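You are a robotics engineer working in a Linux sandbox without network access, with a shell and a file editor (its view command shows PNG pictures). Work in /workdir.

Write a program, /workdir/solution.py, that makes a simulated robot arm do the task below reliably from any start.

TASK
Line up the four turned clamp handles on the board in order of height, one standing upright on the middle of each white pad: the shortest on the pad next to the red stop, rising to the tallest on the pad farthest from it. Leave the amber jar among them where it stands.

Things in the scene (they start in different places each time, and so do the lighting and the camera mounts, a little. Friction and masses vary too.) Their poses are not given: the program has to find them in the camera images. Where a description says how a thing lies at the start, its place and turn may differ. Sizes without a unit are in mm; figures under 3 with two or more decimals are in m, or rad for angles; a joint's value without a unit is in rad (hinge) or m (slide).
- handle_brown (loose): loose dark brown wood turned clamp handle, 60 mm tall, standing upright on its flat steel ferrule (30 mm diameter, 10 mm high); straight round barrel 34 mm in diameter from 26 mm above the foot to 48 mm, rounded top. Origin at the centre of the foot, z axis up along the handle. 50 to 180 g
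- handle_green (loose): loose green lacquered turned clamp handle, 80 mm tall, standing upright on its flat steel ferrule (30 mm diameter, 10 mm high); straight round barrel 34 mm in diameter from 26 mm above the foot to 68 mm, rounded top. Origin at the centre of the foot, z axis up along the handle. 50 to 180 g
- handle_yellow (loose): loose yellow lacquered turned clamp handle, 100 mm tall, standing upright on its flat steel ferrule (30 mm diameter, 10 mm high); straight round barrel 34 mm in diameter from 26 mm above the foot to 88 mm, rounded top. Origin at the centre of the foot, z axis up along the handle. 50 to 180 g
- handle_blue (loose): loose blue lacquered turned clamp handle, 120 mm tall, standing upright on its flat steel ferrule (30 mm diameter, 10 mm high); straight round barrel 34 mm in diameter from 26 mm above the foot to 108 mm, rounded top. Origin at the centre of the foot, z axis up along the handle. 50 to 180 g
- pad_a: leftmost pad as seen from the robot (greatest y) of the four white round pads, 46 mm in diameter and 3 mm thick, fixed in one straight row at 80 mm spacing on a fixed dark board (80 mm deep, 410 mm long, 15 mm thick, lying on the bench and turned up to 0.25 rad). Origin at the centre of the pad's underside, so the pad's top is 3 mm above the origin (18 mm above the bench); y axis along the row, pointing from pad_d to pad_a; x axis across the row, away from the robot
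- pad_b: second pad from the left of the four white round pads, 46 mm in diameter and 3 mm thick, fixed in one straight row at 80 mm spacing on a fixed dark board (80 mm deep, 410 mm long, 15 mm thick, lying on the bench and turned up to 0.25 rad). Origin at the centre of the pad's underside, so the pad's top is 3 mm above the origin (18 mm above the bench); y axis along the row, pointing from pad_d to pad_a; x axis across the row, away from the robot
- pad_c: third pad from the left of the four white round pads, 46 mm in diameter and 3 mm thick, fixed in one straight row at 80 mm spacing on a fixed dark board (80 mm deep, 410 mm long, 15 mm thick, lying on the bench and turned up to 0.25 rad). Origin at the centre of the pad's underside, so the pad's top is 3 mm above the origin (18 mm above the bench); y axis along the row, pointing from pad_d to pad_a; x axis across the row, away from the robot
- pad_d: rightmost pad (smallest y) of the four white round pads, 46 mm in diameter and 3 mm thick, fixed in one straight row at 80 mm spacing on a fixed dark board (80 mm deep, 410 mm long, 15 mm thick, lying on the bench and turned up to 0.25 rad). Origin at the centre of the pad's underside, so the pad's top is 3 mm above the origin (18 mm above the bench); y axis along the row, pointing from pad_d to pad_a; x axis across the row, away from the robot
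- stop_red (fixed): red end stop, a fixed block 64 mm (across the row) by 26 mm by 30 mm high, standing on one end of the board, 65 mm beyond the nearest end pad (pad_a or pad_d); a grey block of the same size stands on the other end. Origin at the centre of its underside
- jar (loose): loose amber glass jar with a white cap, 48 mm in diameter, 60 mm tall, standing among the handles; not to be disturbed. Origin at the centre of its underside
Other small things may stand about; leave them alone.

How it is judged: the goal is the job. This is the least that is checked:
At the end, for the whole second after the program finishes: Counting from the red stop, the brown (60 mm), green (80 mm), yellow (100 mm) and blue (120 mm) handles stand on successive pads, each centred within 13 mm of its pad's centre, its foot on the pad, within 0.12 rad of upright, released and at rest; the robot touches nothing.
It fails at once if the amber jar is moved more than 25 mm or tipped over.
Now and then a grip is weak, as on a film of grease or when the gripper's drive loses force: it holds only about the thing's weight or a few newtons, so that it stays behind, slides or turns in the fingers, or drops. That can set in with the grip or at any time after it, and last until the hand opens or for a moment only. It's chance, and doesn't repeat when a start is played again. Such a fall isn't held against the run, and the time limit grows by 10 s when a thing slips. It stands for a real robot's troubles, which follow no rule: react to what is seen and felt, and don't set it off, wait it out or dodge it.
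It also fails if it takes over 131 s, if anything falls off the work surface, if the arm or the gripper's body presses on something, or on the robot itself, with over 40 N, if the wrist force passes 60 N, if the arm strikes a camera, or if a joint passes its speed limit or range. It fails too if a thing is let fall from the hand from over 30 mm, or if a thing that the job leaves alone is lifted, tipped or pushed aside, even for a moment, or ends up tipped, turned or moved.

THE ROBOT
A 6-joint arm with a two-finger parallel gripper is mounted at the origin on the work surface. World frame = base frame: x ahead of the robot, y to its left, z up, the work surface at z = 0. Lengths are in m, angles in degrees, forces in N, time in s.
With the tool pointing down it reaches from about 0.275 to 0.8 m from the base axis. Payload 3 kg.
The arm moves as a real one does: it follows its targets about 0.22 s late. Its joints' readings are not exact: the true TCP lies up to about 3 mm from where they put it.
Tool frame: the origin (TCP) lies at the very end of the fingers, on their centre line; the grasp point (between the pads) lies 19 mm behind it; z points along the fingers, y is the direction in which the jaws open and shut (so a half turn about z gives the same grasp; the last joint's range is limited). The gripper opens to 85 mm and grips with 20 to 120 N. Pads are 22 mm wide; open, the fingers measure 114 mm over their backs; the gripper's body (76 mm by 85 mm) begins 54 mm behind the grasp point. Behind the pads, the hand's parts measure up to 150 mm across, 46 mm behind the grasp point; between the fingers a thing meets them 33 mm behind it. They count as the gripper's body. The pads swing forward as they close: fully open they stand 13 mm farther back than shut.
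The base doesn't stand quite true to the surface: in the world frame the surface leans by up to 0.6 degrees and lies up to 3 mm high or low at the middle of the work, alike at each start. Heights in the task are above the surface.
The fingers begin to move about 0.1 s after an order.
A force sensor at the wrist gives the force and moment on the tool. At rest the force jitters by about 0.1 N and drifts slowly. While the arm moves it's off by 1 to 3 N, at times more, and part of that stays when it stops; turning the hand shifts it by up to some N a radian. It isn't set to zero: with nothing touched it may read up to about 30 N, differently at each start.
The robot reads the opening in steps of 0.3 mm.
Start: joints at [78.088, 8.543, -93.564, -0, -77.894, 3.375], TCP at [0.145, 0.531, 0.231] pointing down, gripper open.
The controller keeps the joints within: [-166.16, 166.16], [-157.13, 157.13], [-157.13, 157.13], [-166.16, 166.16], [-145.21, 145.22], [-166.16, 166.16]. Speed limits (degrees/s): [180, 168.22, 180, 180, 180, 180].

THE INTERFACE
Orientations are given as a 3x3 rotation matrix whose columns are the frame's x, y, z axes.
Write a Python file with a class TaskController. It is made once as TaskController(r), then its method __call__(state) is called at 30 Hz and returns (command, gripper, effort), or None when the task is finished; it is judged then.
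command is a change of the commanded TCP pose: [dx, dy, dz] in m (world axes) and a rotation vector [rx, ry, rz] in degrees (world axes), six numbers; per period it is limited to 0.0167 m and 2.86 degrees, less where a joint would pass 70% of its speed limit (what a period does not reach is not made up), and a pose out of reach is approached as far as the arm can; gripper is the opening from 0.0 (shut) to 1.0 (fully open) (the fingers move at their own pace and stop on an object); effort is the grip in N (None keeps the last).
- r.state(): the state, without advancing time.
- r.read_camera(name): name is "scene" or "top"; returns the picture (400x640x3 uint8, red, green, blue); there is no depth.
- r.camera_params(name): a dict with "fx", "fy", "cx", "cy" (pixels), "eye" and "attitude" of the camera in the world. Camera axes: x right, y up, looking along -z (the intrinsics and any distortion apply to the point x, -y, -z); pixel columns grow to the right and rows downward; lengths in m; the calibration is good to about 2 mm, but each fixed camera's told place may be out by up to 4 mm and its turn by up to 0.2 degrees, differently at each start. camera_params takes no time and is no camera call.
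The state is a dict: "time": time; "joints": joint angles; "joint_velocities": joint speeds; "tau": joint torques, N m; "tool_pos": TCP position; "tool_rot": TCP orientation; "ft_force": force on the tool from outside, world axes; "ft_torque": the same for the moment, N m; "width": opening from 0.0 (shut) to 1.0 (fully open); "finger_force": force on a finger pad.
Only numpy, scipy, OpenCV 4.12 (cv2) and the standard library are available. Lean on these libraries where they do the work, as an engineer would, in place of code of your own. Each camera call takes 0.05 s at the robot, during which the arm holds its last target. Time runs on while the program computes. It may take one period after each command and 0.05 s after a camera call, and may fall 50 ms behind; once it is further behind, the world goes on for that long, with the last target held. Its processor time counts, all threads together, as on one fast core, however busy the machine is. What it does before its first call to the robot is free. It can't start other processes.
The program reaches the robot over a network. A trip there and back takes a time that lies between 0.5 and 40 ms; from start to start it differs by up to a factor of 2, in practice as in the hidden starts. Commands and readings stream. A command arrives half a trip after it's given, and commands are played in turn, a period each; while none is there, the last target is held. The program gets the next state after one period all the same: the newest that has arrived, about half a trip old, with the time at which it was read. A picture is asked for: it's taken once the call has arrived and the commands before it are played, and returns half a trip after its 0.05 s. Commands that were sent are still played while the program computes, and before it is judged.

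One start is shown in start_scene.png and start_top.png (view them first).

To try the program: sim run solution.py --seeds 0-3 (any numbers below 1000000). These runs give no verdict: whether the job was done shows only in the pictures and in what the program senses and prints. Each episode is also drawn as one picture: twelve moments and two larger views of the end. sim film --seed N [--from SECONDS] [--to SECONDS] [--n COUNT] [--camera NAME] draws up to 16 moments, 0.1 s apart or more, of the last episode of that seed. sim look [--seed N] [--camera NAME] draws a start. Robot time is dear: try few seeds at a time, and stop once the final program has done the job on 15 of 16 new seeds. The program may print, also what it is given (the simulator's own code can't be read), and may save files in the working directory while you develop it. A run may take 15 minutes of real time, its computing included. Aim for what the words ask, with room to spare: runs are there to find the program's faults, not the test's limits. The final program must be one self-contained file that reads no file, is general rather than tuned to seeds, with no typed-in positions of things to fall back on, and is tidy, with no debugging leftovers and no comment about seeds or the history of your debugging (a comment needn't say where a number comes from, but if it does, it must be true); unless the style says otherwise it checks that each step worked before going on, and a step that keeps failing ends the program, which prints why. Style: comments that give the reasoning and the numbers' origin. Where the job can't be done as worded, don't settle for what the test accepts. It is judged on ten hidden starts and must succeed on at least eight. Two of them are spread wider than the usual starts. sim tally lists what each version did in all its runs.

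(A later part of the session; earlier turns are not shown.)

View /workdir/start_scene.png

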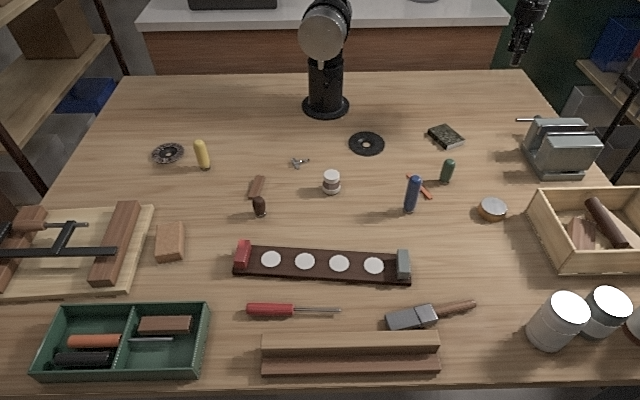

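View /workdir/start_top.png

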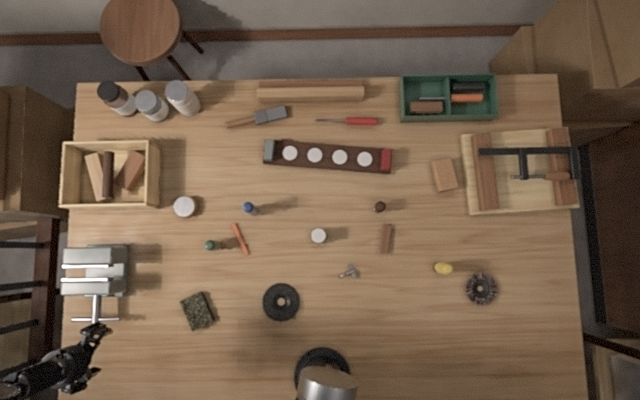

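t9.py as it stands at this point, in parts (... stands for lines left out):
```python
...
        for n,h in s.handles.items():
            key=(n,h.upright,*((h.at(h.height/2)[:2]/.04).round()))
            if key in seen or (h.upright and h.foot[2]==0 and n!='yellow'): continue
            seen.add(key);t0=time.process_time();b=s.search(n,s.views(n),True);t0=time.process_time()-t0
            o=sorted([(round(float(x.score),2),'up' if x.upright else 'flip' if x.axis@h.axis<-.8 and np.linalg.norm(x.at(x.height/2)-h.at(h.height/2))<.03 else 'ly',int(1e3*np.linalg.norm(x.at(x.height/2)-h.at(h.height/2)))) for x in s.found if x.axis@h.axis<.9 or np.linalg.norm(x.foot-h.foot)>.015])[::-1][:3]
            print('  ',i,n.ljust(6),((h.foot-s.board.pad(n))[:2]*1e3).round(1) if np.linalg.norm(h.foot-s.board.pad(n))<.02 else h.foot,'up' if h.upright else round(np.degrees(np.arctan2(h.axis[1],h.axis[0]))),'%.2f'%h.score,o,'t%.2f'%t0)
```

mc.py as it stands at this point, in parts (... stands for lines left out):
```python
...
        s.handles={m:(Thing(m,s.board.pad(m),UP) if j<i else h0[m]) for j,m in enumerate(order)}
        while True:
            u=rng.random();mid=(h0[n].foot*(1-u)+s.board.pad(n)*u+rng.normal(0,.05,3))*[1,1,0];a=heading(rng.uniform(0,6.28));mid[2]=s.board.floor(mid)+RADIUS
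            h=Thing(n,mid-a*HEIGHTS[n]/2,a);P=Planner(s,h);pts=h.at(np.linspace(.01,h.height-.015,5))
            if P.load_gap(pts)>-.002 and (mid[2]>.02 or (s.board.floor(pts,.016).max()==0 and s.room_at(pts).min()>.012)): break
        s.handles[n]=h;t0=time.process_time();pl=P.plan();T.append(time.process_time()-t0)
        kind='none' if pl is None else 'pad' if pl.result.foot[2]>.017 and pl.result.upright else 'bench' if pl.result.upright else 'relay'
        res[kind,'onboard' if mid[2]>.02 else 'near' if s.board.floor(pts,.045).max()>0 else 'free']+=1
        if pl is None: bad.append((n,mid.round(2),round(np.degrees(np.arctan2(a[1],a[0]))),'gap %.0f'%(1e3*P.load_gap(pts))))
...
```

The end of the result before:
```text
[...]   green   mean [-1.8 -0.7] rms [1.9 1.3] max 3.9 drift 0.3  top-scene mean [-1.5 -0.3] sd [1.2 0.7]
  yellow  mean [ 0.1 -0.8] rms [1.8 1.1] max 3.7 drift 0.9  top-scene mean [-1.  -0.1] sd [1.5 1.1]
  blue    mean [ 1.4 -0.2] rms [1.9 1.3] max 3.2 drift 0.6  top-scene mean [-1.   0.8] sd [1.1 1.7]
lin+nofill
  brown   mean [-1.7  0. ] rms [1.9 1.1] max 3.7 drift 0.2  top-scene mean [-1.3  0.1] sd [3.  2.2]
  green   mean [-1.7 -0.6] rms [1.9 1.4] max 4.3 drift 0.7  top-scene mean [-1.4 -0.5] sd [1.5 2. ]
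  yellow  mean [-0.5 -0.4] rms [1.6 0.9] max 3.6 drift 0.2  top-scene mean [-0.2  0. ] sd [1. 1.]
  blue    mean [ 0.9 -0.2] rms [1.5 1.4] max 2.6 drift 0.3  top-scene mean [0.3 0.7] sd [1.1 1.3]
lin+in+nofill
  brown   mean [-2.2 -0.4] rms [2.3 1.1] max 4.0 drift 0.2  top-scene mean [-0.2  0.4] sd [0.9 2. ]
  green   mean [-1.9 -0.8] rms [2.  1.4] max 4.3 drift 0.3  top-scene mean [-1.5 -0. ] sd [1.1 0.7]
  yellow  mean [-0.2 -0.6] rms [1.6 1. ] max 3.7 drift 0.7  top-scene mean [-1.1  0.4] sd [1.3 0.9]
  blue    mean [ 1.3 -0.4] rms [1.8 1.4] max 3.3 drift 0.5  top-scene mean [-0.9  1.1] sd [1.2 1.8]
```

```bash
cd /workdir; cat > solution.py <<'E'
"""Stand four clamp handles on the board's pads, in order of height from the red stop.

The program runs one loop: look with both cameras, take a handle that is not yet right,
put it on its pad, look again.  Whatever happened in between (a handle stayed behind, fell
over, landed off centre) shows in the next look and is dealt with from there.

Lengths are in m and angles in rad unless said otherwise.  The sizes of the things and of
the hand are those of the task sheet; the other numbers are explained where they stand.
"""
from dataclasses import dataclass

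import cv2
import numpy as np
from scipy.spatial.transform import Rotation

cv2.setNumThreads(1)  # the time of all threads is charged, so more of them gain nothing

UP = np.array([0.0, 0.0, 1.0])

HEIGHTS = {"brown": 0.060, "green": 0.080, "yellow": 0.100, "blue": 0.120}  # in the order wanted
RADIUS, BARREL_START, DOME = 0.017, 0.026, 0.012
FERRULE_RADIUS, FERRULE_HEIGHT = 0.015, 0.010
PAD_RADIUS, PAD_TOP = 0.023, 0.018
PAD_OFFSETS = 0.080 * np.array([-1.5, -0.5, 0.5, 1.5])
BOARD_HALF = np.array([0.040, 0.205])
STOP_OFFSET, STOP_TOP = 0.185, 0.045
JAR_RADIUS, JAR_HEIGHT = 0.024, 0.060


class Failure(Exception):
    """The job cannot go on; the message says why."""


def ramp(value, zero, one):
    """A soft threshold: 0 at `zero`, 1 at `one`."""
    return np.clip((value - zero) / (one - zero), 0, 1)


def unit(v):
    return v / (np.linalg.norm(v, axis=-1, keepdims=True) + 1e-12)


def heading(angle):
    """Level unit vector(s) at `angle` from the x axis."""
    return np.stack([np.cos(angle), np.sin(angle), np.zeros_like(angle)], axis=-1)


def bearing(v):
    return np.arctan2(v[..., 1], v[..., 0])


def lattice(*axes):
    """All combinations of the given values, one per row."""
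    return np.stack(np.meshgrid(*axes, indexing="ij"), axis=-1).reshape(-1, len(axes))


def within_reach(points, margin=0.0):
    distance = np.linalg.norm(points[..., :2], axis=-1)
    return (distance > 0.275 - margin) & (distance < 0.8 + margin)


@dataclass
class Thing:
    """A handle or the jar."""
    name: str
    foot: np.ndarray
    axis: np.ndarray    # unit vector from the foot to the top
    score: float = 0.0  # how well the pictures bear this pose out

    @property
    def height(self):
        return HEIGHTS.get(self.name, JAR_HEIGHT)

    @property
    def radius(self):
        return RADIUS if self.name in HEIGHTS else JAR_RADIUS

    @property
    def upright(self):
        return self.axis[2] > 0.9

    @property
    def middle(self):
        return self.at(self.height / 2)

    def at(self, distance):
        return self.foot + np.multiply.outer(distance, self.axis)


@dataclass
class Board:
    centre: np.ndarray  # on the bench, under the middle of the row
    row: np.ndarray     # unit vector along the row, away from the red stop

    @property
    def across(self):
        return np.cross(self.row, UP)

    def pad(self, name):
        """Middle of the top of the pad on which a handle belongs."""
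        return self.centre + self.row * PAD_OFFSETS[list(HEIGHTS).index(name)] + UP * PAD_TOP

    def floor(self, points, margin=0.0):
        """Height of what a thing at these places would rest on: bench, or board with pads."""
        local = (points - self.centre) @ np.column_stack([self.across, self.row])
        return PAD_TOP * np.all(np.abs(local) < BOARD_HALF + margin, axis=-1)


# ------------------------------------------------------------------------------ seeing

# Plan views (rows along x, columns along y) cover the arm's reach in front of the base.
# Their cells are a little finer than the cameras' pixels, which span about 3 mm.
CELL, PLAN_CORNER, PLAN_SHAPE = 0.002, np.array([0.10, -0.65]), (375, 650)


def plan_places(cells):
    """Points on the bench for (row, column) cells of a plan."""
    return np.column_stack([PLAN_CORNER + CELL * cells, np.zeros(len(cells))])


def sample(image, pixels):
    """Interpolate an image at an (n, m, 2) array of pixel positions."""
    return cv2.remap(image, pixels.astype(np.float32), None, cv2.INTER_LINEAR)


def as_pairs(numbers):
    return np.stack([numbers.real, numbers.imag], axis=-1)


def weighted_mean(values, weights):
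    """Per row, the weighted mean and the mean weight."""
    return (values * weights).sum(axis=1) / (weights.sum(axis=1) + 1e-6), weights.mean(axis=1)


def pooled(scores):
    """Mean of the cameras' (score, weight) pairs; less than one whole view counts for less."""
    values, weights = np.moveaxis(np.array(list(scores)), 1, 0)
    return (values * weights).sum(axis=0) / np.maximum(weights.sum(axis=0), 1)


def near_best(options, merit, band):
    """Mean of the options within `band` of the best; on a flat, noisy peak that is steadier."""
    return np.average(options, axis=0, weights=ramp(merit, merit.max() - band, merit.max()))


class Camera:
    """A fixed pinhole camera and its latest picture.

    The picture is kept as `tone`: per channel, the log of its ratio to the bare bench's
    colour at that place.  That takes out the light's strength and colour, and a shadow
    then lowers all three channels about alike.
    """

    def __init__(self, params):
        intrinsics = np.array([[params["fx"], 0, params["cx"]], [0, params["fy"], params["cy"]], [0, 0, 1]])
        self.matrix = intrinsics @ np.diag([1, -1, -1]) @ np.transpose(params["attitude"])
        self.focal = params["fx"]
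        self.eye = np.array(params["eye"], float)
        self.bench = self.tone = None
        self.empty = None  # tone of the scene without the handles, once that is known

    def take(self, pictures):
        picture = np.mean(pictures, axis=0, dtype=np.float32)
        if self.bench is None:
            # A median over 84 pixels (about 250 mm) sees past anything in the work area.
            small = cv2.resize(pictures[0], None, fx=0.25, fy=0.25, interpolation=cv2.INTER_AREA)
            self.bench = cv2.resize(cv2.medianBlur(small, 21), picture.shape[1::-1]).astype(np.float32)
        self.tone = cv2.log((picture + 4) / (self.bench + 4))  # the 4 tames the noise in the blacks

    def project(self, points):
        """Pixel positions of world points, and the pixels per metre there."""
        q = (points - self.eye) @ self.matrix.T
        return q[..., :2] / q[..., 2:], self.focal / q[..., 2]

    def plan(self, image, z):
        """The image redrawn as a plan of the level plane at height z."""
        to_plane = np.column_stack([[0, CELL, 0], [CELL, 0, 0], np.append(PLAN_CORNER, z) - self.eye])
        return cv2.warpPerspective(image, self.matrix @ to_plane, PLAN_SHAPE[::-1],
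                                   flags=cv2.WARP_INVERSE_MAP | cv2.INTER_LINEAR)

    def discs(self, image, radius, z):
        """Plan of the image's mean on a disc at height z, less that on the 8 mm ring around it."""
        reach = round((radius + 0.008) / CELL)
        distance = CELL * np.hypot(*np.mgrid[-reach:reach + 1, -reach:reach + 1])
        disc = ramp(distance, radius + CELL / 2, radius - CELL / 2)
        ring = (1 - disc) * (distance <= reach * CELL)
        return cv2.filter2D(self.plan(image, z), -1, disc / disc.sum() - ring / ring.sum())

    def blot(self, image, things, boxes=()):
        """Set the image to 0 where it shows these things (a fifth wider, for blur) and boxes."""
        for thing in things:
            ends, scale = self.project(thing.at([0.008, thing.height - 0.8 * thing.radius]))
            cv2.line(image, *np.rint(ends).astype(int).tolist(), 0, round(2.4 * thing.radius * scale[1]))
        for corners in boxes:
            cv2.fillConvexPoly(image, cv2.convexHull(np.rint(self.project(corners)[0]).astype(np.int32)), 0)
        return image


def colour_map(tone, name, no_shadow=0.0):
    """How well each pixel suits a handle's colour, from 0 to 1.

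    The limits lie wide around tones measured on the handles.  Glare can wash the blue out
    to nearly brown, so colour only proposes and the outline decides.  Brown is much like
    a shadow on the bench; where it is known to be `no_shadow` it may be lighter.
    """
    r, g, b = cv2.split(tone)
    if name == "blue":
        return ramp(b - g, 0.06, 0.16) * ramp(r, -0.15, -0.35)
    if name == "green":
        return ramp(g - r, 0.05, 0.14) * ramp(b - g, 0.20, 0.10) * ramp(r, -0.1, -0.3) * ramp(g, -1.2, -0.9)
    if name == "yellow":
        return ramp(g - b, 0.04, 0.12) * ramp(r - g, 0.26, 0.16)
    return (ramp(g - 0.3 * no_shadow, -0.35, -0.65) * ramp(g - r, 0.10, 0.0) * ramp(r - g, 0.5, 0.35)
            * ramp(b - g, 0.22, 0.14))


class View:
    """One camera's latest picture, made ready for judging many poses of one handle at once."""

    # Brightness and two hues.  On an outline hue counts three times as much: shadows have little.
    EDGE_CHANNELS = np.array([[1 / 3, 1 / 3, 1 / 3], [3, -3, 0], [0, 3, -3]])

    def __init__(self, camera, name, others, boxes=()):
        self.camera, self.height = camera, HEIGHTS[name]
        # Edges are not taken from the log, which would shift them toward their dark side.
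        ratio = cv2.exp(camera.tone)
        self.edges = [cv2.transform(ratio, self.EDGE_CHANNELS)]
        self.visible = camera.blot(np.ones(ratio.shape[:2], np.float32), others, boxes)
        if camera.empty is None:
            self.colour, self.telling = colour_map(camera.tone, name), self.visible
            return
        # What was there without the handles is no handle, nor is its edge a handle's edge.
        self.edges.append(cv2.transform(ratio - cv2.exp(camera.empty), self.EDGE_CHANNELS))
        r, g, b = cv2.split(camera.tone - camera.empty)
        new_hue = ramp(cv2.magnitude(r - g, b - g), 0.04, 0.10)
        new = np.maximum(new_hue, ramp(g, -0.1, -0.3)) if name == "brown" else new_hue
        self.colour = colour_map(camera.tone, name, new_hue) * new
        # Where the background has the handle's colour (the board is brown), colour tells nothing.
        self.telling = self.visible * ramp(cv2.blur(colour_map(camera.empty, name, 1.0), (3, 3)), 0.6, 0.2)
        r, _, b = cv2.split(camera.tone)
        self.steel = ramp(b - r, 0.08, 0.22) * ramp(r, -0.5, -0.2) * new_hue  # grey and bright

    def section(self, feet, axes, distance, radius, depth, normals):
        """Where the picture of a round part of the handle reaches farthest along each normal.

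        The part lies `distance` up the axis.  It is a flat ring, or with a `depth` a spheroid;
        either way its picture is an ellipse.  Pixels and directions are complex numbers, and
        the normals are given with the real axis toward the handle's top.
        """
        centre = feet + axes * distance
        (pixel, scale), (ahead, _) = self.camera.project(centre), self.camera.project(centre + 0.001 * axes)
        upward = np.exp(1j * bearing(ahead - pixel))[:, None]
        end_on = np.sum(unit(centre - self.camera.eye) * axes, axis=1)[:, None] ** 2
        length_squared = radius ** 2 * end_on + depth ** 2 * (1 - end_on)
        reach = ((length_squared * normals.real + 1j * radius ** 2 * normals.imag)
                 / np.sqrt(length_squared * normals.real ** 2 + radius ** 2 * normals.imag ** 2 + 1e-12))
        return (pixel @ [1, 1j])[:, None] + upward * reach * scale[:, None], upward * normals

    def outline(self, feet, axes, count, ferrule):
        """Points and outward normals of the outline: `count` on each end and on each side."""
        arc = np.exp(1j * np.linspace(-1.2, 1.2, count))
        flanks, shoulder = np.array([1j, -1j]), self.height - DOME
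        dome, dome_normals = self.section(feet, axes, shoulder, RADIUS, DOME, arc)
        high, side_normals = self.section(feet, axes, shoulder, RADIUS, 0, flanks)
        low, _ = self.section(feet, axes, BARREL_START, RADIUS, 0, flanks)
        end, end_normals = self.section(feet, axes, BARREL_START, RADIUS, DOME, -arc)
        if ferrule:  # seen from above it may be hidden under the barrel
            rim, _ = self.section(feet, axes, 0, FERRULE_RADIUS, 0, -arc)
            end = np.where(((rim - end) / end_normals).real > 0, rim, end)
        return (np.hstack([dome, *np.linspace(low, high, count), end]),
                np.hstack([dome_normals, np.tile(side_normals, count), end_normals]))

    def fill_score(self, feet, axes):
        """Colour half a radius (2.7 pixels) inside the wood's outline less that as far outside."""
        points, normals = self.outline(feet, axes, 3, ferrule=False)
        (inside, weight), (outside, _) = (
            weighted_mean(sample(self.colour, pixels), sample(self.telling, pixels))
            for pixels in (as_pairs(points - 2.7 * normals), as_pairs(points + 2.7 * normals)))
        return inside - outside, weight

    def edge_score(self, feet, axes):
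        """Contrast over two pixels across the outline; its root, lest one strong edge outvote the rest.

        The lacquer mirrors the background at the very rim, so the edge is sought a little inside.
        """
        points, normals = self.outline(feet, axes, 9, ferrule=True)
        inner, outer = as_pairs(points - 1.25 * normals), as_pairs(points + 0.75 * normals)
        steps = [np.linalg.norm(sample(image, inner) - sample(image, outer), axis=2) for image in self.edges]
        return weighted_mean(np.sqrt(np.min(steps, axis=0)), sample(self.visible, outer))

    def ferrule_score(self, feet, axes):
        """How much more steel shows on the foot end of a lying handle than beyond its top end."""
        along, sideways = lattice([0.002, 0.005, 0.008], [-0.006, 0, 0.006]).T[..., None]
        spots = feet[:, None] + along * axes[:, None] + sideways * np.cross(axes, UP)[:, None] + FERRULE_RADIUS * UP
        foot, top = self.camera.project(spots)[0], self.camera.project(spots + self.height * axes[:, None])[0]
        return weighted_mean(sample(self.steel, foot) - sample(self.steel, top), sample(self.visible, foot))


def find_row(camera):
    """Centre (x, y) and turn of the row of four pads, as one camera sees it."""
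    discs = camera.discs(camera.tone[..., 2], PAD_RADIUS, PAD_TOP)  # white stands out most in blue

    def contrasts(poses):
        row = heading(poses[:, 2] + np.pi / 2)[:, None, :2]
        pads = poses[:, None, :2] + PAD_OFFSETS[:, None] * row
        return sample(discs, ((pads - PLAN_CORNER) / CELL)[..., ::-1])

    # Try each clear disc as the row's first pad, over twice the board's 0.25 rad of turn.
    # White on the dark board gives a contrast of about 1.
    peaks = plan_places(np.argwhere((discs == cv2.dilate(discs, np.ones((15, 15)))) & (discs > 0.4)))
    turns = np.linspace(-0.5, 0.5, 101)
    shifts = np.outer(turns, UP) - PAD_OFFSETS[0] * heading(turns + np.pi / 2)
    poses = (peaks[within_reach(peaks, 0.05), None] + shifts).reshape(-1, 3)
    weakest = contrasts(poses).min(axis=1) if len(poses) else np.zeros(1)
    if weakest.max() < 0.4:
        raise Failure("the row of four white pads is not to be seen")
    steps = np.linspace(-1, 1, 13)
    poses = poses[weakest.argmax()] + lattice(0.003 * steps, 0.003 * steps, 0.02 * steps)
    total = contrasts(poses).mean(axis=1)
    return near_best(poses, total, 0.08 * total.max())


class Scene:
    """What the two cameras know: the board, the jar, the handles and the clutter."""

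    # Scores of handles: above SURE no other pose is looked for, below POSSIBLE it is no handle.
    SURE, POSSIBLE = 0.45, 0.18

    def __init__(self, top, front):
        self.top = top
        self.cameras = top, front
        self.board = self.find_board()
        self.jar = self.find_jar()
        self.handles = {}
        for name in reversed(HEIGHTS):  # the tall ones first, as they can hide the short ones
            handle = max(self.candidates(name, moved=False), key=lambda h: h.score, default=None)
            if handle is None or handle.score < self.POSSIBLE:
                raise Failure(f"the {name} handle is not to be seen")
            self.handles[name] = handle
        for camera in self.cameras:
            camera.empty = camera.blot(camera.tone.copy(), self.handles.values())
        self.room = self.map_room()

    def others(self, name):
        return [self.jar] + [handle for handle in self.handles.values() if handle.name != name]

    def views(self, name, boxes=()):
        return [View(camera, name, self.others(name), boxes) for camera in self.cameras]

    def find_board(self):
        # The cameras' errors set their views of the row up to about 10 mm apart.  The mean
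        # is the better guess, and each camera is shifted to agree with it.
        seen = np.array([find_row(camera) for camera in self.cameras])
        if np.linalg.norm(seen[0, :2] - seen[1, :2]) > 0.03:
            raise Failure("the cameras disagree on where the board is")
        x, y, turn = seen.mean(axis=0)
        for camera, pose in zip(self.cameras, seen):
            camera.eye[:2] += (x, y) - pose[:2]
        centre, row = np.array([x, y, 0]), heading(turn + np.pi / 2)
        stops = centre + UP * STOP_TOP + np.outer([-1, 1], row * STOP_OFFSET)
        strips = stops[:, None] + np.outer(np.linspace(-0.02, 0.02, 9), np.cross(row, UP))
        tone = np.mean([sample(camera.tone, camera.project(strips)[0]) for camera in self.cameras], axis=(0, 2))
        redness = tone[:, 0] - tone[:, 1]
        if abs(redness[0] - redness[1]) < 0.25:
            raise Failure("cannot tell the red stop from the grey one")
        return Board(centre, row if redness[0] > redness[1] else -row)

    def find_jar(self):
        """The jar's cap is the one white disc off the board that both cameras see 60 mm up."""
        discs = []
        for camera in self.cameras:
            r, _, b = cv2.split(camera.tone)
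            white = ramp(b - r, 0.1, 0.3) * ramp(b, -0.1, 0.15)
            discs.append(camera.discs(white, JAR_RADIUS - 0.001, JAR_HEIGHT))
        # The top view counts double: from the front a handle may hide part of the cap.
        both = (2 * discs[0] + discs[1]) / 3
        cells = np.argwhere(both > 0.35)  # half of what the cap scores
        places = plan_places(cells)
        scores = both[tuple(cells.T)] * (self.board.floor(places) == 0) * within_reach(places)
        if not scores.any():
            raise Failure("the jar is not to be seen")
        return Thing("jar", places[scores.argmax()], UP, scores.max())

    def map_room(self):
        """Plan of the distance to the nearest thing that is not bare bench, the handles aside."""
        r, g, b = cv2.split(self.top.plan(cv2.blur(self.top.empty, (3, 3)), 0.005))
        # Grain and soft shadows stay within these limits; a hard shadow passes for a thing.
        bare = (np.abs(r - g) < 0.06) & (np.abs(b - g) < 0.09) & (g > -0.45) & (g < 0.25)
        # A block of wood may have the bench's colour, but it shows by its edges.
        bare &= cv2.morphologyEx(g, cv2.MORPH_GRADIENT, np.ones((5, 5))) < 0.2
        return CELL * cv2.distanceTransform(cv2.medianBlur(bare.astype(np.uint8), 5), cv2.DIST_L2, 5)

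    def room_at(self, points):
        cells = np.rint((points[..., :2] - PLAN_CORNER) / CELL).astype(int)
        cells = np.clip(cells, 0, np.array(PLAN_SHAPE) - 1)
        return self.room[cells[..., 0], cells[..., 1]]

    def rest_poses(self, name, poses, lying):
        """Feet and axes of a handle at rest, from rows of (x, y, direction) of the wood's middle."""
        middle = poses * [1, 1, 0]
        middle[:, 2] = self.board.floor(middle)
        if not lying:
            return middle, np.tile(UP, (len(poses), 1))
        axes = heading(poses[:, 2])
        return middle + UP * RADIUS - axes * (HEIGHTS[name] + FERRULE_HEIGHT) / 2, axes

    def fit(self, name, views, pose, lying):
        """Slide an outline from a rough pose onto the pictures' edges, and score the result."""
        steps = np.linspace(-1, 1, 7)
        for span in 0.0075, 0.003:
            turns = steps * 3 * span / HEIGHTS[name] if lying else [0]
            poses = pose + lattice(steps * span, steps * span, turns)
            feet, axes = self.rest_poses(name, poses, lying)
            edge = pooled(view.edge_score(feet, axes) for view in views)
            fill = pooled(view.fill_score(feet, axes) for view in views)
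            steel = pooled(view.ferrule_score(feet, axes) for view in views) if lying else 0
            merit = edge + 0.2 * fill + 0.1 * steel  # the fill tells the outline from a shadow's edge
            pose = near_best(poses, merit, 0.03)
        feet, axes = self.rest_poses(name, pose[None], lying)
        # Lying is the rarer case and has more ways to fit by chance, so it is marked down.
        score = fill * (0.8 * edge + 0.3 * steel if lying else edge)
        return Thing(name, feet[0], axes[0], score[merit.argmax()])

    def candidates(self, name, moved):
        """Likely poses of a handle anywhere on the bench; one that has been moved may be lying."""
        views, found = self.views(name), []
        for lying in (False, True) if moved else (False,):
            # Only places with the right colour in the top view are worth trying, one every 4 mm.
            plan = self.top.plan(views[0].colour * views[0].telling, RADIUS if lying else HEIGHTS[name] - RADIUS)
            places = plan_places(2 * np.argwhere(cv2.blur(plan, (9, 9))[::2, ::2] > 0.3))
            places = places[within_reach(places, 0.05) & (moved | (self.board.floor(places) == 0))]
            if not len(places):
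                continue
            turns = np.arange(0, np.pi, np.pi / 12) if lying else [0]
            poses = (places[:, None] + np.outer(turns, UP)).reshape(-1, 3)
            parts = np.array_split(poses, 1 + len(poses) // 30000)  # cv2.remap takes up to 32766 rows
            fill = np.concatenate([pooled(view.fill_score(*self.rest_poses(name, part, lying)) for view in views)
                                   for part in parts])
            for _ in range(3):
                pose = poses[fill.argmax()]
                # The wood looks much the same either way round; the fit tells the ends apart.
                found += [self.fit(name, views, pose + UP * flip, lying) for flip in ([0, np.pi] if lying else [0])]
                fill[np.linalg.norm(poses[:, :2] - pose[:2], axis=1) < 0.02] = -1
        return found

    def update(self):
        """Find the handles in the latest pictures; return the names of those not to be seen."""
        doubtful = []
        for name, expected in list(self.handles.items()):
            seen = self.fit(name, self.views(name), expected.foot * [1, 1, 0], lying=False)
            if expected.upright and seen.score > self.SURE and np.linalg.norm(seen.foot - expected.foot) < 0.008:
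                self.handles[name] = seen
            else:
                doubtful.append((self.handles.pop(name), seen))
        missing = []
        for expected, seen in doubtful:
            best = max([seen, *self.candidates(seen.name, moved=True)], key=lambda handle: handle.score)
            if best.score < self.POSSIBLE:
                best = expected
                missing.append(best.name)
            self.handles[best.name] = best
        return missing

    def held(self, expected, pose):
        """The handle in the hand, if the pictures show that it has turned there; else None.

        Between flat pads it can only turn about the jaws' axis and slide along itself.
        """
        rot = rotations(pose)
        views = self.views(expected.name, pose[:3] + hand_corners(2 * RADIUS) @ rot.T)
        pivot = pose[:3] - rot[:, 2] * GRASP_BACK / 2

        def turned(moves):
            turn = Rotation.from_rotvec(np.outer(moves[:, 0], rot[:, 1]))
            axes = turn.apply(expected.axis)
            return pivot + turn.apply(expected.foot - pivot) - moves[:, 1:2] * axes + moves[:, 2:] * rot[:, 1], axes

        # The third move, along the jaws' axis, only takes up the error between cameras and arm.
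        moves = lattice(np.radians(np.arange(-90, 91, 3)), np.arange(-0.008, SLIDE, 0.004), [-0.003, 0, 0.003])
        score = (pooled(view.edge_score(*turned(moves)) for view in views)
                 * pooled(view.fill_score(*turned(moves)) for view in views))
        # The tallest handle stays up if set down within 14 degrees; half of that is let pass.
        straight = score[np.abs(moves[:, 0]) < np.radians(7)].max()
        self.dbg = straight, score.max(), np.degrees(moves[score.argmax(), 0]), moves[score.argmax(), 1:]
        if score.max() < max(self.POSSIBLE, 1.2 * straight):
            return None
        feet, axes = turned(near_best(moves, score, 0.1 * score.max())[None] * [1, 1, 0])
        return Thing(expected.name, feet[0], axes[0], score.max())


# ---------------------------------------------------------------------------- planning

# A pose of the hand is (x, y, z, yaw, tilt): pointing down with its x axis at `yaw`, then
# tipped about the jaws' axis so that it leans toward that heading.  The jaws stay level.
# Yaw is never wrapped, so that it tells where the last joint stands.

# Where the arm waits during a look: drawn in and swung left, clear of both cameras' views.
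PARK = np.array([0.15, 0.32, 0.22, 1.1, 0.0])
TRAVEL_HEIGHT = 0.18     # empty fingers clear the tallest handle on its pad (138 mm) by 40 mm
GRASP_BACK = 0.019       # from the fingers' end to the grasp point
GRASP_DEPTH = 0.022      # from a handle's top to the grasp point, 11 mm short of the palm
FINGER_HALF_WIDTH = 0.011
FULL_OPENING = 0.085
RELEASE_OPENING = 0.056  # 11 mm free on either side of a handle
SLIDE = 0.028            # how far a handle can slide down before its barrel leaves the fingers


def rotations(poses):
    turn = Rotation.from_euler("ZY", poses[..., 3:].reshape(-1, 2)).as_matrix()
    return (turn * [1, -1, -1]).reshape(poses.shape[:-1] + (3, 3))


def at_height(pose, height):
    return np.array([*pose[:2], height, *pose[3:]])


def aloft(pose):
    return at_height(pose, max(pose[2], TRAVEL_HEIGHT))


def swing(start, end):
    """A path that goes round the base, as the arm does, and so never cuts in close to it."""
    path = np.linspace(*([np.hypot(*pose[:2]), bearing(pose), *pose[2:]] for pose in (start, end)), 24)
    path[:, :2] = path[:, :1] * heading(path[:, 1])[:, :2]
    return path


def reachable(poses):
    """Whether the arm takes these poses well inside its joints' ranges.

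    The links' sizes and the joints' senses were fitted to logged joint angles and TCP poses.
    """
    shoulder, upper, fore, tool, shoulder_side, wrist_side = 0.283, 0.3768, 0.5043, 0.3186, 0.0181, 0.0504
    rot = rotations(poses)
    pointing = rot[..., 2]
    wrist = poses[..., :3] - tool * pointing
    wrist_axis = unit(np.cross(UP, wrist))
    for _ in range(3):  # the wrist's sideways offset depends on the solution, but only weakly
        x, y, z = np.moveaxis(wrist + wrist_side * wrist_axis - UP * shoulder, -1, 0)
        out = np.hypot(x, y)
        turn = np.arctan2(y, x) - np.arctan2(shoulder_side, out)
        elbow = np.arccos(np.clip((out ** 2 + z ** 2 - upper ** 2 - fore ** 2) / (2 * upper * fore), -1, 1))
        pitch = np.arctan2(out, z) - np.arctan2(fore * np.sin(elbow), upper + fore * np.cos(elbow)) + elbow
        forearm = heading(turn) * np.sin(pitch)[..., None] + UP * np.cos(pitch)[..., None]
        wrist_axis = unit(np.cross(forearm, pointing))
    bend = np.arccos(np.clip(np.sum(forearm * pointing, axis=-1), -1, 1))
    roll = np.arccos(np.clip(np.sum(wrist_axis * heading(turn + np.pi / 2), axis=-1), -1, 1))
    spin = np.arctan2(-np.sum(wrist_axis * rot[..., 0], axis=-1), -np.sum(wrist_axis * rot[..., 1], axis=-1))
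    spin += 2 * np.pi * np.round((turn - poses[..., 3] - spin) / (2 * np.pi))
    elbow, bend, roll, spin = np.degrees([elbow, bend, roll, spin])
    # The lower limits keep off the singular poses (straight elbow, straight wrist) and the base.
    return ((elbow > 20) & (elbow < 150) & (bend > 25) & (bend < 138) & (roll < 110)
            & (np.abs(spin) < 155) & (out > 0.26))


def stand_back(opening):
    """How far the fingers end behind the TCP: 13 mm when fully open, on an arc."""
    return 0.013 * (opening / FULL_OPENING) ** 2


def hand_boxes(opening):
    """The hand as boxes in the tool frame: rows of (half x, half y, least z, greatest z).

    They are the fingers, their flaring links, the knuckles, the body and the wrist.  The
    links' size and the wrist's are estimates from the pictures.
    """
    backs = opening / 2 + 0.015
    return np.array([[FINGER_HALF_WIDTH, backs, -0.040, -stand_back(opening)],
                     [0.018, (backs + 0.075) / 2, -0.056, -0.040],
                     [0.020, 0.075, -0.100, -0.056],
                     [0.043, 0.043, -0.240, -0.073],
                     [0.060, 0.110, -0.380, -0.240]])


def hand_corners(opening):
    """Per box, its corners and two more points on each edge along the jaws' axis."""
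    return np.array([lattice([-x, x], [-y, -0.7 * y, 0.7 * y, y], [low, high])
                     for x, y, low, high in hand_boxes(opening)])


def spheres_of(thing):
    """Rows of (x, y, z, radius) that cover a thing; 2 mm more radius fills in between them."""
    along = np.linspace(0.010, thing.height - 0.013, round(thing.height / 0.016))
    return np.column_stack([thing.at(along), np.full(len(along), thing.radius + 0.002)])


def shortfall(gap, wanted):
    """A cost that is 0 where the gap is as wide as wanted and 1 where it has closed."""
    return np.maximum(1 - gap / wanted, 0) ** 2


def in_hand(handle, pose):
    """The handle as seen from the tool frame."""
    return Thing(handle.name, (handle.foot - pose[:3]) @ rotations(pose), handle.axis @ rotations(pose))


def in_world(load, pose):
    return Thing(load.name, pose[:3] + rotations(pose) @ load.foot, rotations(pose) @ load.axis)


@dataclass
class Grasp:
    pose: np.ndarray
    opening: float
    gap: float


@dataclass
class Plan:
    handle: Thing
    grasp: Grasp
    carry: np.ndarray  # poses from above the grasp to above the put
    put: np.ndarray    # pose in which the handle should touch down
    gap: float         # the least clearance on the way

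    @property
    def load(self):
        return in_hand(self.handle, self.grasp.pose)

    @property
    def result(self):
        return in_world(self.load, self.put)


class Planner:
    """Chooses how to grasp one handle, where to put it and which way to carry it."""

    LEAST_GAP, GOOD_GAP = 0.003, 0.020  # the good one is twice the worst error of position

    def __init__(self, scene, handle):
        self.scene, self.board, self.handle = scene, scene.board, handle
        stops = lattice([-0.02, 0, 0.02], [-STOP_OFFSET, STOP_OFFSET], [STOP_TOP - 0.013])  # 3 spheres each
        stops = self.board.centre + stops @ [self.board.across, self.board.row, UP]
        self.obstacles = np.vstack([np.column_stack([stops, np.full(len(stops), 0.018)])]
                                   + [spheres_of(thing) for thing in scene.others(handle.name)])

    def hand_gap(self, poses, opening):
        """Least distance from the hand to the jar, the other handles and the stops."""
        x, y, z = np.moveaxis((self.obstacles[:, :3] - poses[..., None, :3]) @ rotations(poses), -1, 0)
        gaps = [np.sqrt(np.maximum(np.abs(x) - half_x, 0) ** 2 + np.maximum(np.abs(y) - half_y, 0) ** 2
                        + (z - np.clip(z, low, high)) ** 2)
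                for half_x, half_y, low, high in hand_boxes(opening)]
        return np.min(gaps - self.obstacles[:, 3], axis=(0, -1))

    def load_gap(self, points):
        """Least distance from a handle, given as points on its axis, to the same things."""
        distance = np.linalg.norm(points[..., None, :] - self.obstacles[:, :3], axis=-1)
        return np.min(distance - self.obstacles[:, 3], axis=(-1, -2)) - RADIUS

    def rate(self, poses, opening):
        """Cost (infinite if unusable) and clearance of poses in which to grasp or to let go."""
        corners = poses[:, None, :3] + hand_corners(opening).reshape(-1, 3) @ rotations(poses).transpose(0, 2, 1)
        height = corners[..., 2]
        above_floor = np.min(height - self.board.floor(corners, margin=0.003), axis=1)
        # The clutter's height is not known: most is flat, a little is as tall as the handles.
        risk = np.maximum(ramp(height, 0.045, 0.015), 0.05 * (height < 0.15))
        risk *= self.board.floor(corners, margin=0.02) == 0
        clutter = np.max(risk * shortfall(self.scene.room_at(corners), 0.012), axis=1)
        gap = self.hand_gap(poses, opening)
        usable = (gap > self.LEAST_GAP) & (above_floor > 0.001) & reachable(poses)
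        # Fingers that reach down to the bench must never come down on anything.
        usable &= ~np.any((height < 0.012) & (self.scene.room_at(corners) == 0) & (risk > 0), axis=1) | self.bold
        return np.where(usable, 2 * shortfall(gap, self.GOOD_GAP) + clutter, np.inf), gap

    bold = True

    def best_grasps(self, poses, bias):
        """The three best usable grasps among these poses, with `bias` added to their cost."""
        options = []
        # The wider opening forgives 16 mm of error, the narrower one fits tight places.
        for opening, penalty in (0.066, 0.0), (0.050, 0.3):
            cost, gap = self.rate(poses, opening)
            cost += bias + penalty + 0.01 * np.abs(poses[:, 3] - PARK[3])
            options += [(cost[i], Grasp(poses[i], opening, gap[i])) for i in np.flatnonzero(cost < np.inf)]
        options.sort(key=lambda option: option[0])
        return [grasp for _, grasp in options[:8] if reachable(swing(PARK, aloft(grasp.pose))).all()][:3]

    def upright_grasps(self):
        tcp = self.handle.at(self.handle.height - GRASP_DEPTH - GRASP_BACK)
        yaws = bearing(tcp) + np.radians(np.arange(-130, 131, 10))
        # Jaws across the row need no turn on the way, and they take up the cameras' larger error.
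        bias = 0.1 * (heading(yaws) @ self.board.across) ** 2
        return self.best_grasps(lattice(*tcp[:, None], yaws, [0.0]), bias)

    def lying_grasps(self, tilts, from_top, depths):
        """Grasps that lean toward a lying handle's top, most wanted values first in each list.

        The pads cross the handle's axis `from_top` from its top end, and their lowest
        corners reach `depths` below that axis.
        """
        options = lattice(np.radians(tilts), from_top, depths, range(-2, 3))
        tilt, back, depth, half_turns = options.T
        drop = depth - FINGER_HALF_WIDTH * np.sin(np.abs(tilt))
        tcp = self.handle.at(self.handle.height - back - drop * np.tan(tilt)) - np.outer(drop, UP)
        poses = np.column_stack([tcp, bearing(self.handle.axis) + half_turns * np.pi, tilt * (-1) ** half_turns])
        return self.best_grasps(poses, np.abs(options - options[0]) @ [1, 10, 50, 0])

    def free_spots(self):
        """Up to four places of bare bench with room around them, in the middle of the arm's reach."""
        spots = lattice(np.arange(0.36, 0.70, 0.02), np.arange(-0.34, 0.35, 0.02), [0.0])
        room = np.minimum(self.scene.room_at(spots), self.load_gap(spots[:, None] + UP * RADIUS) + RADIUS)
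        cost = 2 * shortfall(room, 0.10) + np.linalg.norm(spots - self.handle.middle, axis=1)
        cost[(room < 0.04) | (self.board.floor(spots, margin=0.04) > 0)] = np.inf
        chosen = []
        while len(chosen) < 4 and cost.min() < np.inf:
            chosen.append(spots[cost.argmin()])
            cost[np.linalg.norm(spots - chosen[-1], axis=1) < 0.08] = np.inf
        return chosen

    def puts(self, load, pose, goal):
        """Usable (pose, gap) pairs, best first, that bring a handle held in `pose` to `goal`."""
        if self.load_gap(goal.at([RADIUS, goal.height - RADIUS])) < self.LEAST_GAP:
            return []
        axis = rotations(pose) @ load.axis
        if goal.upright:  # tip the hand until the handle is upright; any yaw will do
            turns = np.radians(np.arange(-180, 181, 10))
            tilt = pose[4] - np.arctan2(axis @ heading(pose[3]), axis[2])
        else:
            turns = bearing(goal.axis) - bearing(axis) + 2 * np.pi * np.array([-1, 0, 1])
            tilt = pose[4]
        puts = lattice([0], [0], [0], pose[3] + turns, [tilt])
        puts[:, :3] = goal.foot - rotations(puts) @ load.foot
        cost, gap = self.rate(puts, RELEASE_OPENING)
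        cost += 0.05 * np.abs(turns)
        return [(puts[i], gap[i]) for i in np.argsort(cost)[:4]
                if cost[i] < np.inf and reachable(swing(aloft(puts[i]), PARK)).all()]

    def carry(self, load, grasp, put):
        """The best of many curved, level paths of the handle's foot: (poses, gap) or None.

        Low paths that go around things are preferred: should the grip fail, the handle then
        falls a short way and onto nothing.  Even after a full slide the lowest level clears
        the pads, the next the jar and the stops, and the highest everything.
        """
        start, end = in_world(load, grasp).foot, in_world(load, put).foot
        t = np.linspace(0, 1, 21)[:, None]
        options = lattice([0.5, 0.1, 0.9], np.arange(-0.24, 0.25, 0.06), [0.055, 0.105, 0.185])
        share, bulge, level = options.T[:, :, None, None]
        pull = start + share * (end - start) + bulge * unit(np.cross(UP, end - start))
        feet = (1 - t) ** 2 * start + 2 * t * (1 - t) * pull + t ** 2 * end
        turning = np.linspace(grasp, put, len(t))
        rot = rotations(turning)
        axes = rot @ load.axis
        feet[..., 2] = level[..., 0] + RADIUS * np.linalg.norm(axes[:, :2], axis=1)
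        paths = np.tile(turning, (len(options), 1, 1))
        paths[..., :3] = feet - rot @ load.foot
        along = np.linspace(RADIUS - SLIDE, load.height - RADIUS, 6)[:, None]
        gaps = np.minimum(self.hand_gap(paths, 2 * RADIUS), self.load_gap(feet[:, :, None] + along * axes[:, None]))
        length = np.linalg.norm(np.diff(feet, axis=1), axis=-1).sum(axis=1)
        cost = length + 4 * options[:, 2] + 3 * shortfall(gaps, 2 * self.GOOD_GAP).mean(axis=1)
        cost += shortfall(gaps.min(axis=1), self.GOOD_GAP)
        # Things of unknown height stand at the bench's sides: don't swing out toward them.
        inside = np.abs(feet[..., 1]) < max(abs(start[1]), abs(end[1]), 0.3) + 0.01
        cost[~np.all((gaps > self.LEAST_GAP) & inside & reachable(paths), axis=1)] = np.inf
        best = cost.argmin()
        return (paths[best], gaps[best].min()) if cost[best] < np.inf else None

    def first_plan(self, grasps, goals):
        """The first combination of a goal and a grasp that can be carried out, or None."""
        for goal in goals if grasps else ():
            for grasp in grasps:
                load = in_hand(self.handle, grasp.pose)
                for put, gap in self.puts(load, grasp.pose, goal)[:2]:
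                    if carry := self.carry(load, grasp.pose, put):
                        return Plan(self.handle, grasp, carry[0], put, min(grasp.gap, gap, carry[1]))
        return None

    def standing_grasps(self):
        """Grasps that can stand a lying handle up.

        Leaning 45 degrees toward its top, the hand leans as far the other way once the handle
        is upright, and so stays off the floor both times.  It grips the barrel as near the
        middle as the palm allows.
        """
        return self.lying_grasps([45, 30], [min(self.handle.height / 2 - 0.007, 0.040)], [RADIUS - 0.001])

    def lying_goals(self):
        """Poses on free bench from which the handle could be stood up."""
        name, height = self.handle.name, self.handle.height
        for spot in self.free_spots():
            for axis in heading(bearing(spot) + np.radians([90, -90, 60, -60])):  # the arm leans best sideways
                goal = Thing(name, spot + UP * RADIUS - axis * height / 2, axis)
                if (self.scene.room_at(goal.at(np.linspace(0, height, 5))).min() > 0.03
                        and Planner(self.scene, goal).standing_grasps()):
                    yield goal

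    def plan(self):
        """The next move of the handle, or None if there is no safe one."""
        handle = self.handle
        on_pad = Thing(handle.name, self.board.pad(handle.name), UP)
        if handle.upright:
            return self.first_plan(self.upright_grasps(), [on_pad])
        # A fallen handle goes straight to its pad if it can, or else is stood on the bench.
        on_bench = [Thing(handle.name, spot, UP) for spot in self.free_spots()]
        # Where the hand cannot lean far enough, it is first laid in a better place.  The shallow
        # grasp is for one that lies against the board, where a finger finds no way down.
        from_top = handle.height / 2 + np.array([0, -0.25, 0.25]) * (handle.height - 0.020)
        return (self.first_plan(self.standing_grasps(), [on_pad, *on_bench])
                or self.first_plan(self.lying_grasps([0, 20, -20], from_top, [RADIUS - 0.001, 0.0]),
                                   self.lying_goals()))


# ------------------------------------------------------------------------------ moving

PERIOD = 1 / 30
LAG = 0.25         # s for which the arm is still on its way after the last command
GRIP = 60.0        # N; over 30 times the heaviest handle's weight
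FREE_SPEED = 0.45  # m/s; the controller allows 0.5
CARRY_SPEED = 0.2  # m/s; about the speed at which the tallest handle, if dropped, topples
TURN_SPEED = 1.2   # rad/s; the controller allows 1.5
BUMP_FORCE = 12.0  # N; well over the sensor's errors in motion, well under the 40 N limit
TOUCH_FORCE = 4.0  # N; over the 3 N that the sensor may be off by in slow motion


class Mishap(Exception):
    """A step went wrong in a way that another try may put right."""


class Arm:
    """Motions and grips.  Each is a generator that yields one command per period.

    Poses are in the cameras' frame, which is `offset` away from the joints' own.
    """

    def __init__(self, state):
        self.state = state
        self.pose = np.array([*state["tool_pos"], bearing(state["tool_rot"][:, 0]), 0.0])  # as commanded
        self.offset = np.zeros(3)
        self.opening = FULL_OPENING
        self.holding = False
        self.faltered = False  # whether the present grip has been weak at any time
        self.usual_force = np.array(state["ft_force"])

    @property
    def width(self):
        return self.state["width"] * FULL_OPENING

    def sense(self, state):
        self.state = state
        # The force sensor's zero shifts as the hand turns, so it is tracked over half a second.
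        self.usual_force += (state["ft_force"] - self.usual_force) * PERIOD / 0.5
        self.faltered |= state["finger_force"] < 0.75 * GRIP  # a sound grip reads within 5 % of its order

    def shift_frame(self, change):
        self.offset[:2] += change
        self.pose = self.pose + [*change, 0, 0, 0]

    def step(self, pose):
        turn = Rotation.from_matrix(rotations(pose) @ rotations(self.pose).T).as_rotvec(degrees=True)
        shift = pose[:3] - self.pose[:3]
        self.pose = pose
        yield np.concatenate([shift, turn])
        if self.holding and self.width < RADIUS:
            self.holding = False
            raise Mishap("it slipped out of the fingers")

    def wait(self, seconds):
        for _ in range(round(seconds / PERIOD)):
            yield from self.step(self.pose)

    def follow(self, path, speed, ease=0.4, guarded=True):
        """Run along the poses of a path, taking `ease` seconds to speed up and to slow down."""
        path = np.vstack([self.pose, path])
        legs = np.diff(path, axis=0)
        times = np.maximum(np.linalg.norm(legs[:, :3], axis=1) / speed,
                           np.linalg.norm(legs[:, 3:], axis=1) / TURN_SPEED)
        times = np.append(0, np.cumsum(times))
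        pace = np.convolve(np.ones(int(times[-1] / PERIOD) + 1), np.hanning(round(ease / PERIOD) + 2)[1:-1])
        for time in times[-1] * np.cumsum(pace) / pace.sum():
            yield from self.step(np.array([np.interp(time, times, column) for column in path.T]))
            if guarded and np.linalg.norm(self.state["ft_force"] - self.usual_force) > BUMP_FORCE:
                yield from self.stop()
                raise Mishap("the hand bumped into something")

    def stop(self):
        """Call the target, which runs ahead of the arm, back to where the arm is."""
        error = self.state["tool_pos"] + self.offset - self.pose[:3]
        count = int(np.linalg.norm(error) / (FREE_SPEED * PERIOD)) + 1
        for _ in range(count):
            yield from self.step(self.pose + [*error / count, 0, 0])

    def settle(self):
        """Wait for the arm to come to rest, then make up whatever the controller has left out."""
        for _ in range(4):
            yield from self.wait(LAG)
            for _ in range(30):
                if np.abs(self.state["joint_velocities"]).max() < 1.0:
                    break
                yield from self.wait(PERIOD)
            shift = self.pose[:3] - self.offset - self.state["tool_pos"]
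            turn = Rotation.from_matrix(rotations(self.pose) @ self.state["tool_rot"].T).as_rotvec(degrees=True)
            if np.linalg.norm(shift) < 0.003 and np.linalg.norm(turn) < 0.7:  # at rest it is off by up to 2 mm
                return
            for _ in range(10):
                yield np.concatenate([shift, turn]) / 10
        raise Failure("the arm does not reach the pose it is sent to")

    def rise(self, height, speed=0.3):
        """Go straight up to at least `height`.  The way is free, and leaving a contact is no bump."""
        yield from self.follow(at_height(self.pose, max(height, self.pose[2])), speed, guarded=False)

    def lower(self, height, speed, creep=0.0):
        """From rest, go straight down to `height`; stop and return True on touching something.

        The last `creep` of the way goes at 10 mm/s: the arm is stiff, and was measured to meet
        a hard thing with about 1.5 N for each mm/s.
        """
        free, lag = self.state["ft_force"][2], LAG
        while lag > 0:
            left = self.pose[2] - height
            lag -= PERIOD * (left < 1e-6)
            drop = np.clip(left, 0, (speed if left > creep else 0.010) * PERIOD)
            yield from self.step(at_height(self.pose, self.pose[2] - drop))
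            if self.state["ft_force"][2] - free > TOUCH_FORCE:
                yield from self.stop()
                return True
        return False

    def grip(self):
        """Close on a handle.  A grip that comes out weak is let go and taken anew."""
        opening = self.opening
        for _ in range(3):
            self.opening = 0.0
            yield from self.wait(0.6)  # 0.1 s to start, 0.25 s to close, the rest to settle
            self.faltered = False
            yield from self.wait(0.1)
            on_barrel = abs(self.width - 2 * RADIUS) < 0.006
            if on_barrel and not self.faltered:
                self.holding = True
                return
            yield from self.release(opening)
            if not on_barrel:
                raise Mishap("the fingers did not close on its barrel")
            print("the grip is weak: taking it anew")
        raise Mishap("the grip stays weak")

    def release(self, opening):
        self.holding, self.opening = False, opening
        for _ in range(45):
            yield from self.wait(PERIOD)
            if self.width > opening - 0.003:
                return
        raise Failure("the fingers do not open")

    def set_down(self, height):
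        """Lower the held handle, due to touch down with the TCP at `height`, and let it go."""
        # It may have slid down in the fingers, so all of that stretch is felt for.
        if self.pose[2] > height + SLIDE + 0.012:
            yield from self.follow(at_height(self.pose, height + SLIDE + 0.009), 0.15)
        yield from self.settle()
        # Touch-down was measured within 4 mm of the due height.  A weak grip may feel none, as
        # the handle is pushed up in the fingers, but 8 mm past that height it is down anyway.
        yield from self.lower(height - 0.008, 0.024, creep=0.011)
        yield from self.wait(0.15)
        yield from self.release(RELEASE_OPENING)


# ----------------------------------------------------------------------------- the job

class TaskController:
    CENTRED = 0.007  # of the 13 mm allowed, the rest is left for the error of the measurement
    TRIES = 6        # per handle; more would not fit in the time

    def __init__(self, r):
        self.robot = r
        self.cameras = {name: Camera(r.camera_params(name)) for name in ("top", "scene")}
        self.arm = Arm(r.state())
        self.scene = None
        self.offset_variance = np.eye(2) * 0.004 ** 2  # the cameras' and the joints' errors together
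        self.steps = self.run()

    def __call__(self, state):
        self.arm.sense(state)
        try:
            return next(self.steps), self.arm.opening / FULL_OPENING, GRIP
        except StopIteration:
            print("done: the four handles stand on their pads in order")
        except (Failure, Mishap) as trouble:
            print(f"giving up: {trouble}")
        return None

    def run(self):
        yield from self.park()
        self.take_pictures()
        self.scene = Scene(*self.cameras.values())
        tries = dict.fromkeys(HEIGHTS, 0)
        while pending := [handle for handle in self.scene.handles.values() if not self.is_right(handle)]:
            plan = self.choose(pending)
            name = plan.handle.name
            tries[name] += 1
            if tries[name] > self.TRIES:
                raise Failure(f"the {name} handle is still not right after {self.TRIES} tries")
            sound = False
            try:
                yield from self.pick(plan)
                sound = yield from self.place(plan)
                self.scene.handles[name] = plan.result
            except Mishap as mishap:
                if self.arm.holding:
                    raise Failure(f"cannot put the {name} handle down: {mishap}") from None
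                print(f"the {name} handle: {mishap}")
            yield from self.park()
            yield from self.look()
            seen = self.scene.handles[name]
            print(f"{self.arm.state['time']:.0f} s: the {name} handle {'stands' if seen.upright else 'lies'} "
                  f"{1000 * self.distance_to_pad(seen):.1f} mm from its pad's centre")
            if sound:
                self.learn_offset(plan, seen)

    def distance_to_pad(self, handle):
        return np.linalg.norm((handle.foot - self.scene.board.pad(handle.name))[:2])

    def is_right(self, handle):
        return handle.upright and self.distance_to_pad(handle) < self.CENTRED

    def choose(self, pending):
        """The first plan with fair clearance, or else the roomiest.

        Fallen handles come first, as they may lie in the way.  Then the tall ones, which
        makes room for the hand to go down to the short ones.
        """
        plans = []
        for handle in sorted(pending, key=lambda h: (h.upright, -h.height)):
            if plan := Planner(self.scene, handle).plan():
                if plan.gap > Planner.GOOD_GAP / 2:
                    return plan
                plans.append(plan)
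        if not plans:
            raise Failure("no safe way to move " + " or ".join(f"the {h.name} handle" for h in pending))
        return max(plans, key=lambda plan: plan.gap)

    def take_pictures(self):
        for name, camera in self.cameras.items():
            camera.take([self.robot.read_camera(name) for _ in range(2)])  # two, against noise

    def look(self):
        """Find all the handles, and give one that is still rolling a few seconds to stop."""
        for _ in range(6):
            before = dict(self.scene.handles)
            self.take_pictures()
            missing = self.scene.update()
            if not missing and all(handle.upright or np.linalg.norm(handle.middle - before[name].middle) < 0.003
                                   for name, handle in self.scene.handles.items()):
                return
            yield from self.arm.wait(0.3)
        if missing:
            raise Failure(f"the {missing[0]} handle is not to be seen")

    def park(self):
        yield from self.arm.rise(TRAVEL_HEIGHT)
        self.arm.opening = RELEASE_OPENING
        yield from self.arm.follow(swing(self.arm.pose, PARK), FREE_SPEED)

    def pick(self, plan):
        arm, handle, pose = self.arm, plan.handle, plan.grasp.pose
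        arm.opening = plan.grasp.opening
        yield from arm.follow(swing(arm.pose, aloft(pose)), FREE_SPEED)
        # Come to rest with the fingers 10 mm over the handle, so that they go down past it on line.
        top = handle.at(handle.height)[2] + (0 if handle.upright else RADIUS)
        yield from arm.follow(at_height(pose, top + 0.010 + FINGER_HALF_WIDTH * abs(np.sin(pose[4]))), 0.25)
        yield from arm.settle()
        if handle.upright:
            if (yield from arm.lower(pose[2], 0.06)):
                raise Mishap("the fingers met something on the way down")
        else:
            # A lying handle leaves no room for error in height, so the fingers feel for the floor.
            # Then they back off by what they lengthen in closing, and by 3 mm more.
            floor = pose[2] - stand_back(arm.opening) * np.cos(pose[4]) - 0.001
            if (yield from arm.lower(floor - 0.008, 0.025, creep=0.013)) and arm.pose[2] > floor + 0.010:
                raise Mishap("the fingers met something on the way down")
            growth = (stand_back(arm.opening) - stand_back(2 * RADIUS)) * np.cos(pose[4])
            yield from arm.rise(arm.pose[2] + growth + 0.003, 0.05)
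            yield from arm.wait(LAG)
        yield from arm.grip()

    def place(self, plan):
        """Carry the handle and set it down; return whether the grip was sound all the way."""
        arm, put = self.arm, plan.put
        yield from arm.rise(plan.carry[0, 2], 0.12)
        try:
            yield from arm.follow(plan.carry, CARRY_SPEED, ease=0.6)
        except Mishap as mishap:
            if not arm.holding:
                raise
            print(f"{mishap}: going over it")
            yield from arm.rise(put[2] + TRAVEL_HEIGHT)
            yield from arm.follow(swing(arm.pose, at_height(put, arm.pose[2])), CARRY_SPEED)
        # A handle picked up lying pulls hard on the grip as a lever; any may turn in a weak grip.
        if plan.result.upright and (arm.faltered or not plan.handle.upright):
            put = yield from self.straighten(plan)
        sound = not arm.faltered
        yield from arm.set_down(put[2])
        return sound

    def straighten(self, plan):
        """Look at the held handle and tip the hand until it is upright; return the pose to put it."""
        arm, load, put = self.arm, plan.load, plan.put
        for _ in range(3):
            yield from arm.settle()
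            self.take_pictures()
            seen = self.scene.held(in_world(load, arm.pose), arm.pose)
            puts = seen and Planner(self.scene, seen).puts(in_hand(seen, arm.pose), arm.pose, plan.result)
            if not puts:
                break
            print(f"the {seen.name} handle has turned {np.degrees(np.arccos(seen.axis[2])):.0f} degrees in the fingers")
            load, put = in_hand(seen, arm.pose), puts[0][0]
            yield from arm.rise(put[2] + SLIDE + 0.009, 0.12)
            yield from arm.follow(at_height(put, arm.pose[2]), CARRY_SPEED / 2)
        return put

    def learn_offset(self, plan, seen):
        """Refine the offset between cameras and arm from where a handle landed (a Kalman update).

        Along the jaws' axis the grip centres the handle, so the offset shows in full.  Across
        it the handle sits off centre in the fingers by that same offset, which hides it.
        """
        miss = (seen.foot - plan.result.foot)[:2]
        if not (plan.handle.upright and seen.upright) or np.linalg.norm(miss) > 0.015:
            return
        shows = np.eye(2) - np.outer(heading(plan.put[3])[:2], heading(plan.grasp.pose[3])[:2])
        noise, drift = np.eye(2) * 0.0025 ** 2, np.eye(2) * 0.001 ** 2  # of a landing; from pad to pad
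        variance = self.offset_variance
        gain = variance @ shows.T @ np.linalg.inv(shows @ variance @ shows.T + noise)
        self.offset_variance = variance - gain @ shows @ variance + drift
        self.arm.shift_frame(gain @ miss)
E
python3 - <<'E'
s=open('solution.py').read()
a=s.index("        # Fingers that reach down to the bench must never");b=s.index("        return np.where(usable, 2 * shortfall")
s=s[:a]+s[b:]
s=s.replace("    bold = True\n\n","")
open('solution.py','w').write(s)
t=open('t9.py').read().replace("b=s.search(n,s.views(n),True)","s.found=s.candidates(n,True)");open('t9.py','w').write(t)
E
rm p?_*.py; echo 'cat solution.py dev_tail.py > dev.py; cat dev.py topple_tail.py > top.py' > b.sh
sed -i "s/Planner(s,h);pts/Planner(s,h);pts/; s/pl.result.foot\[2\]>.017 and/pl.result.foot[2]>.017 and/" mc.py
python3 mc.py & OLD=1 python3 t9.py r4 r61351 r41892 r44904 r69395 r02067 r43016 > o9.txt; wait; cat o9.txt
```

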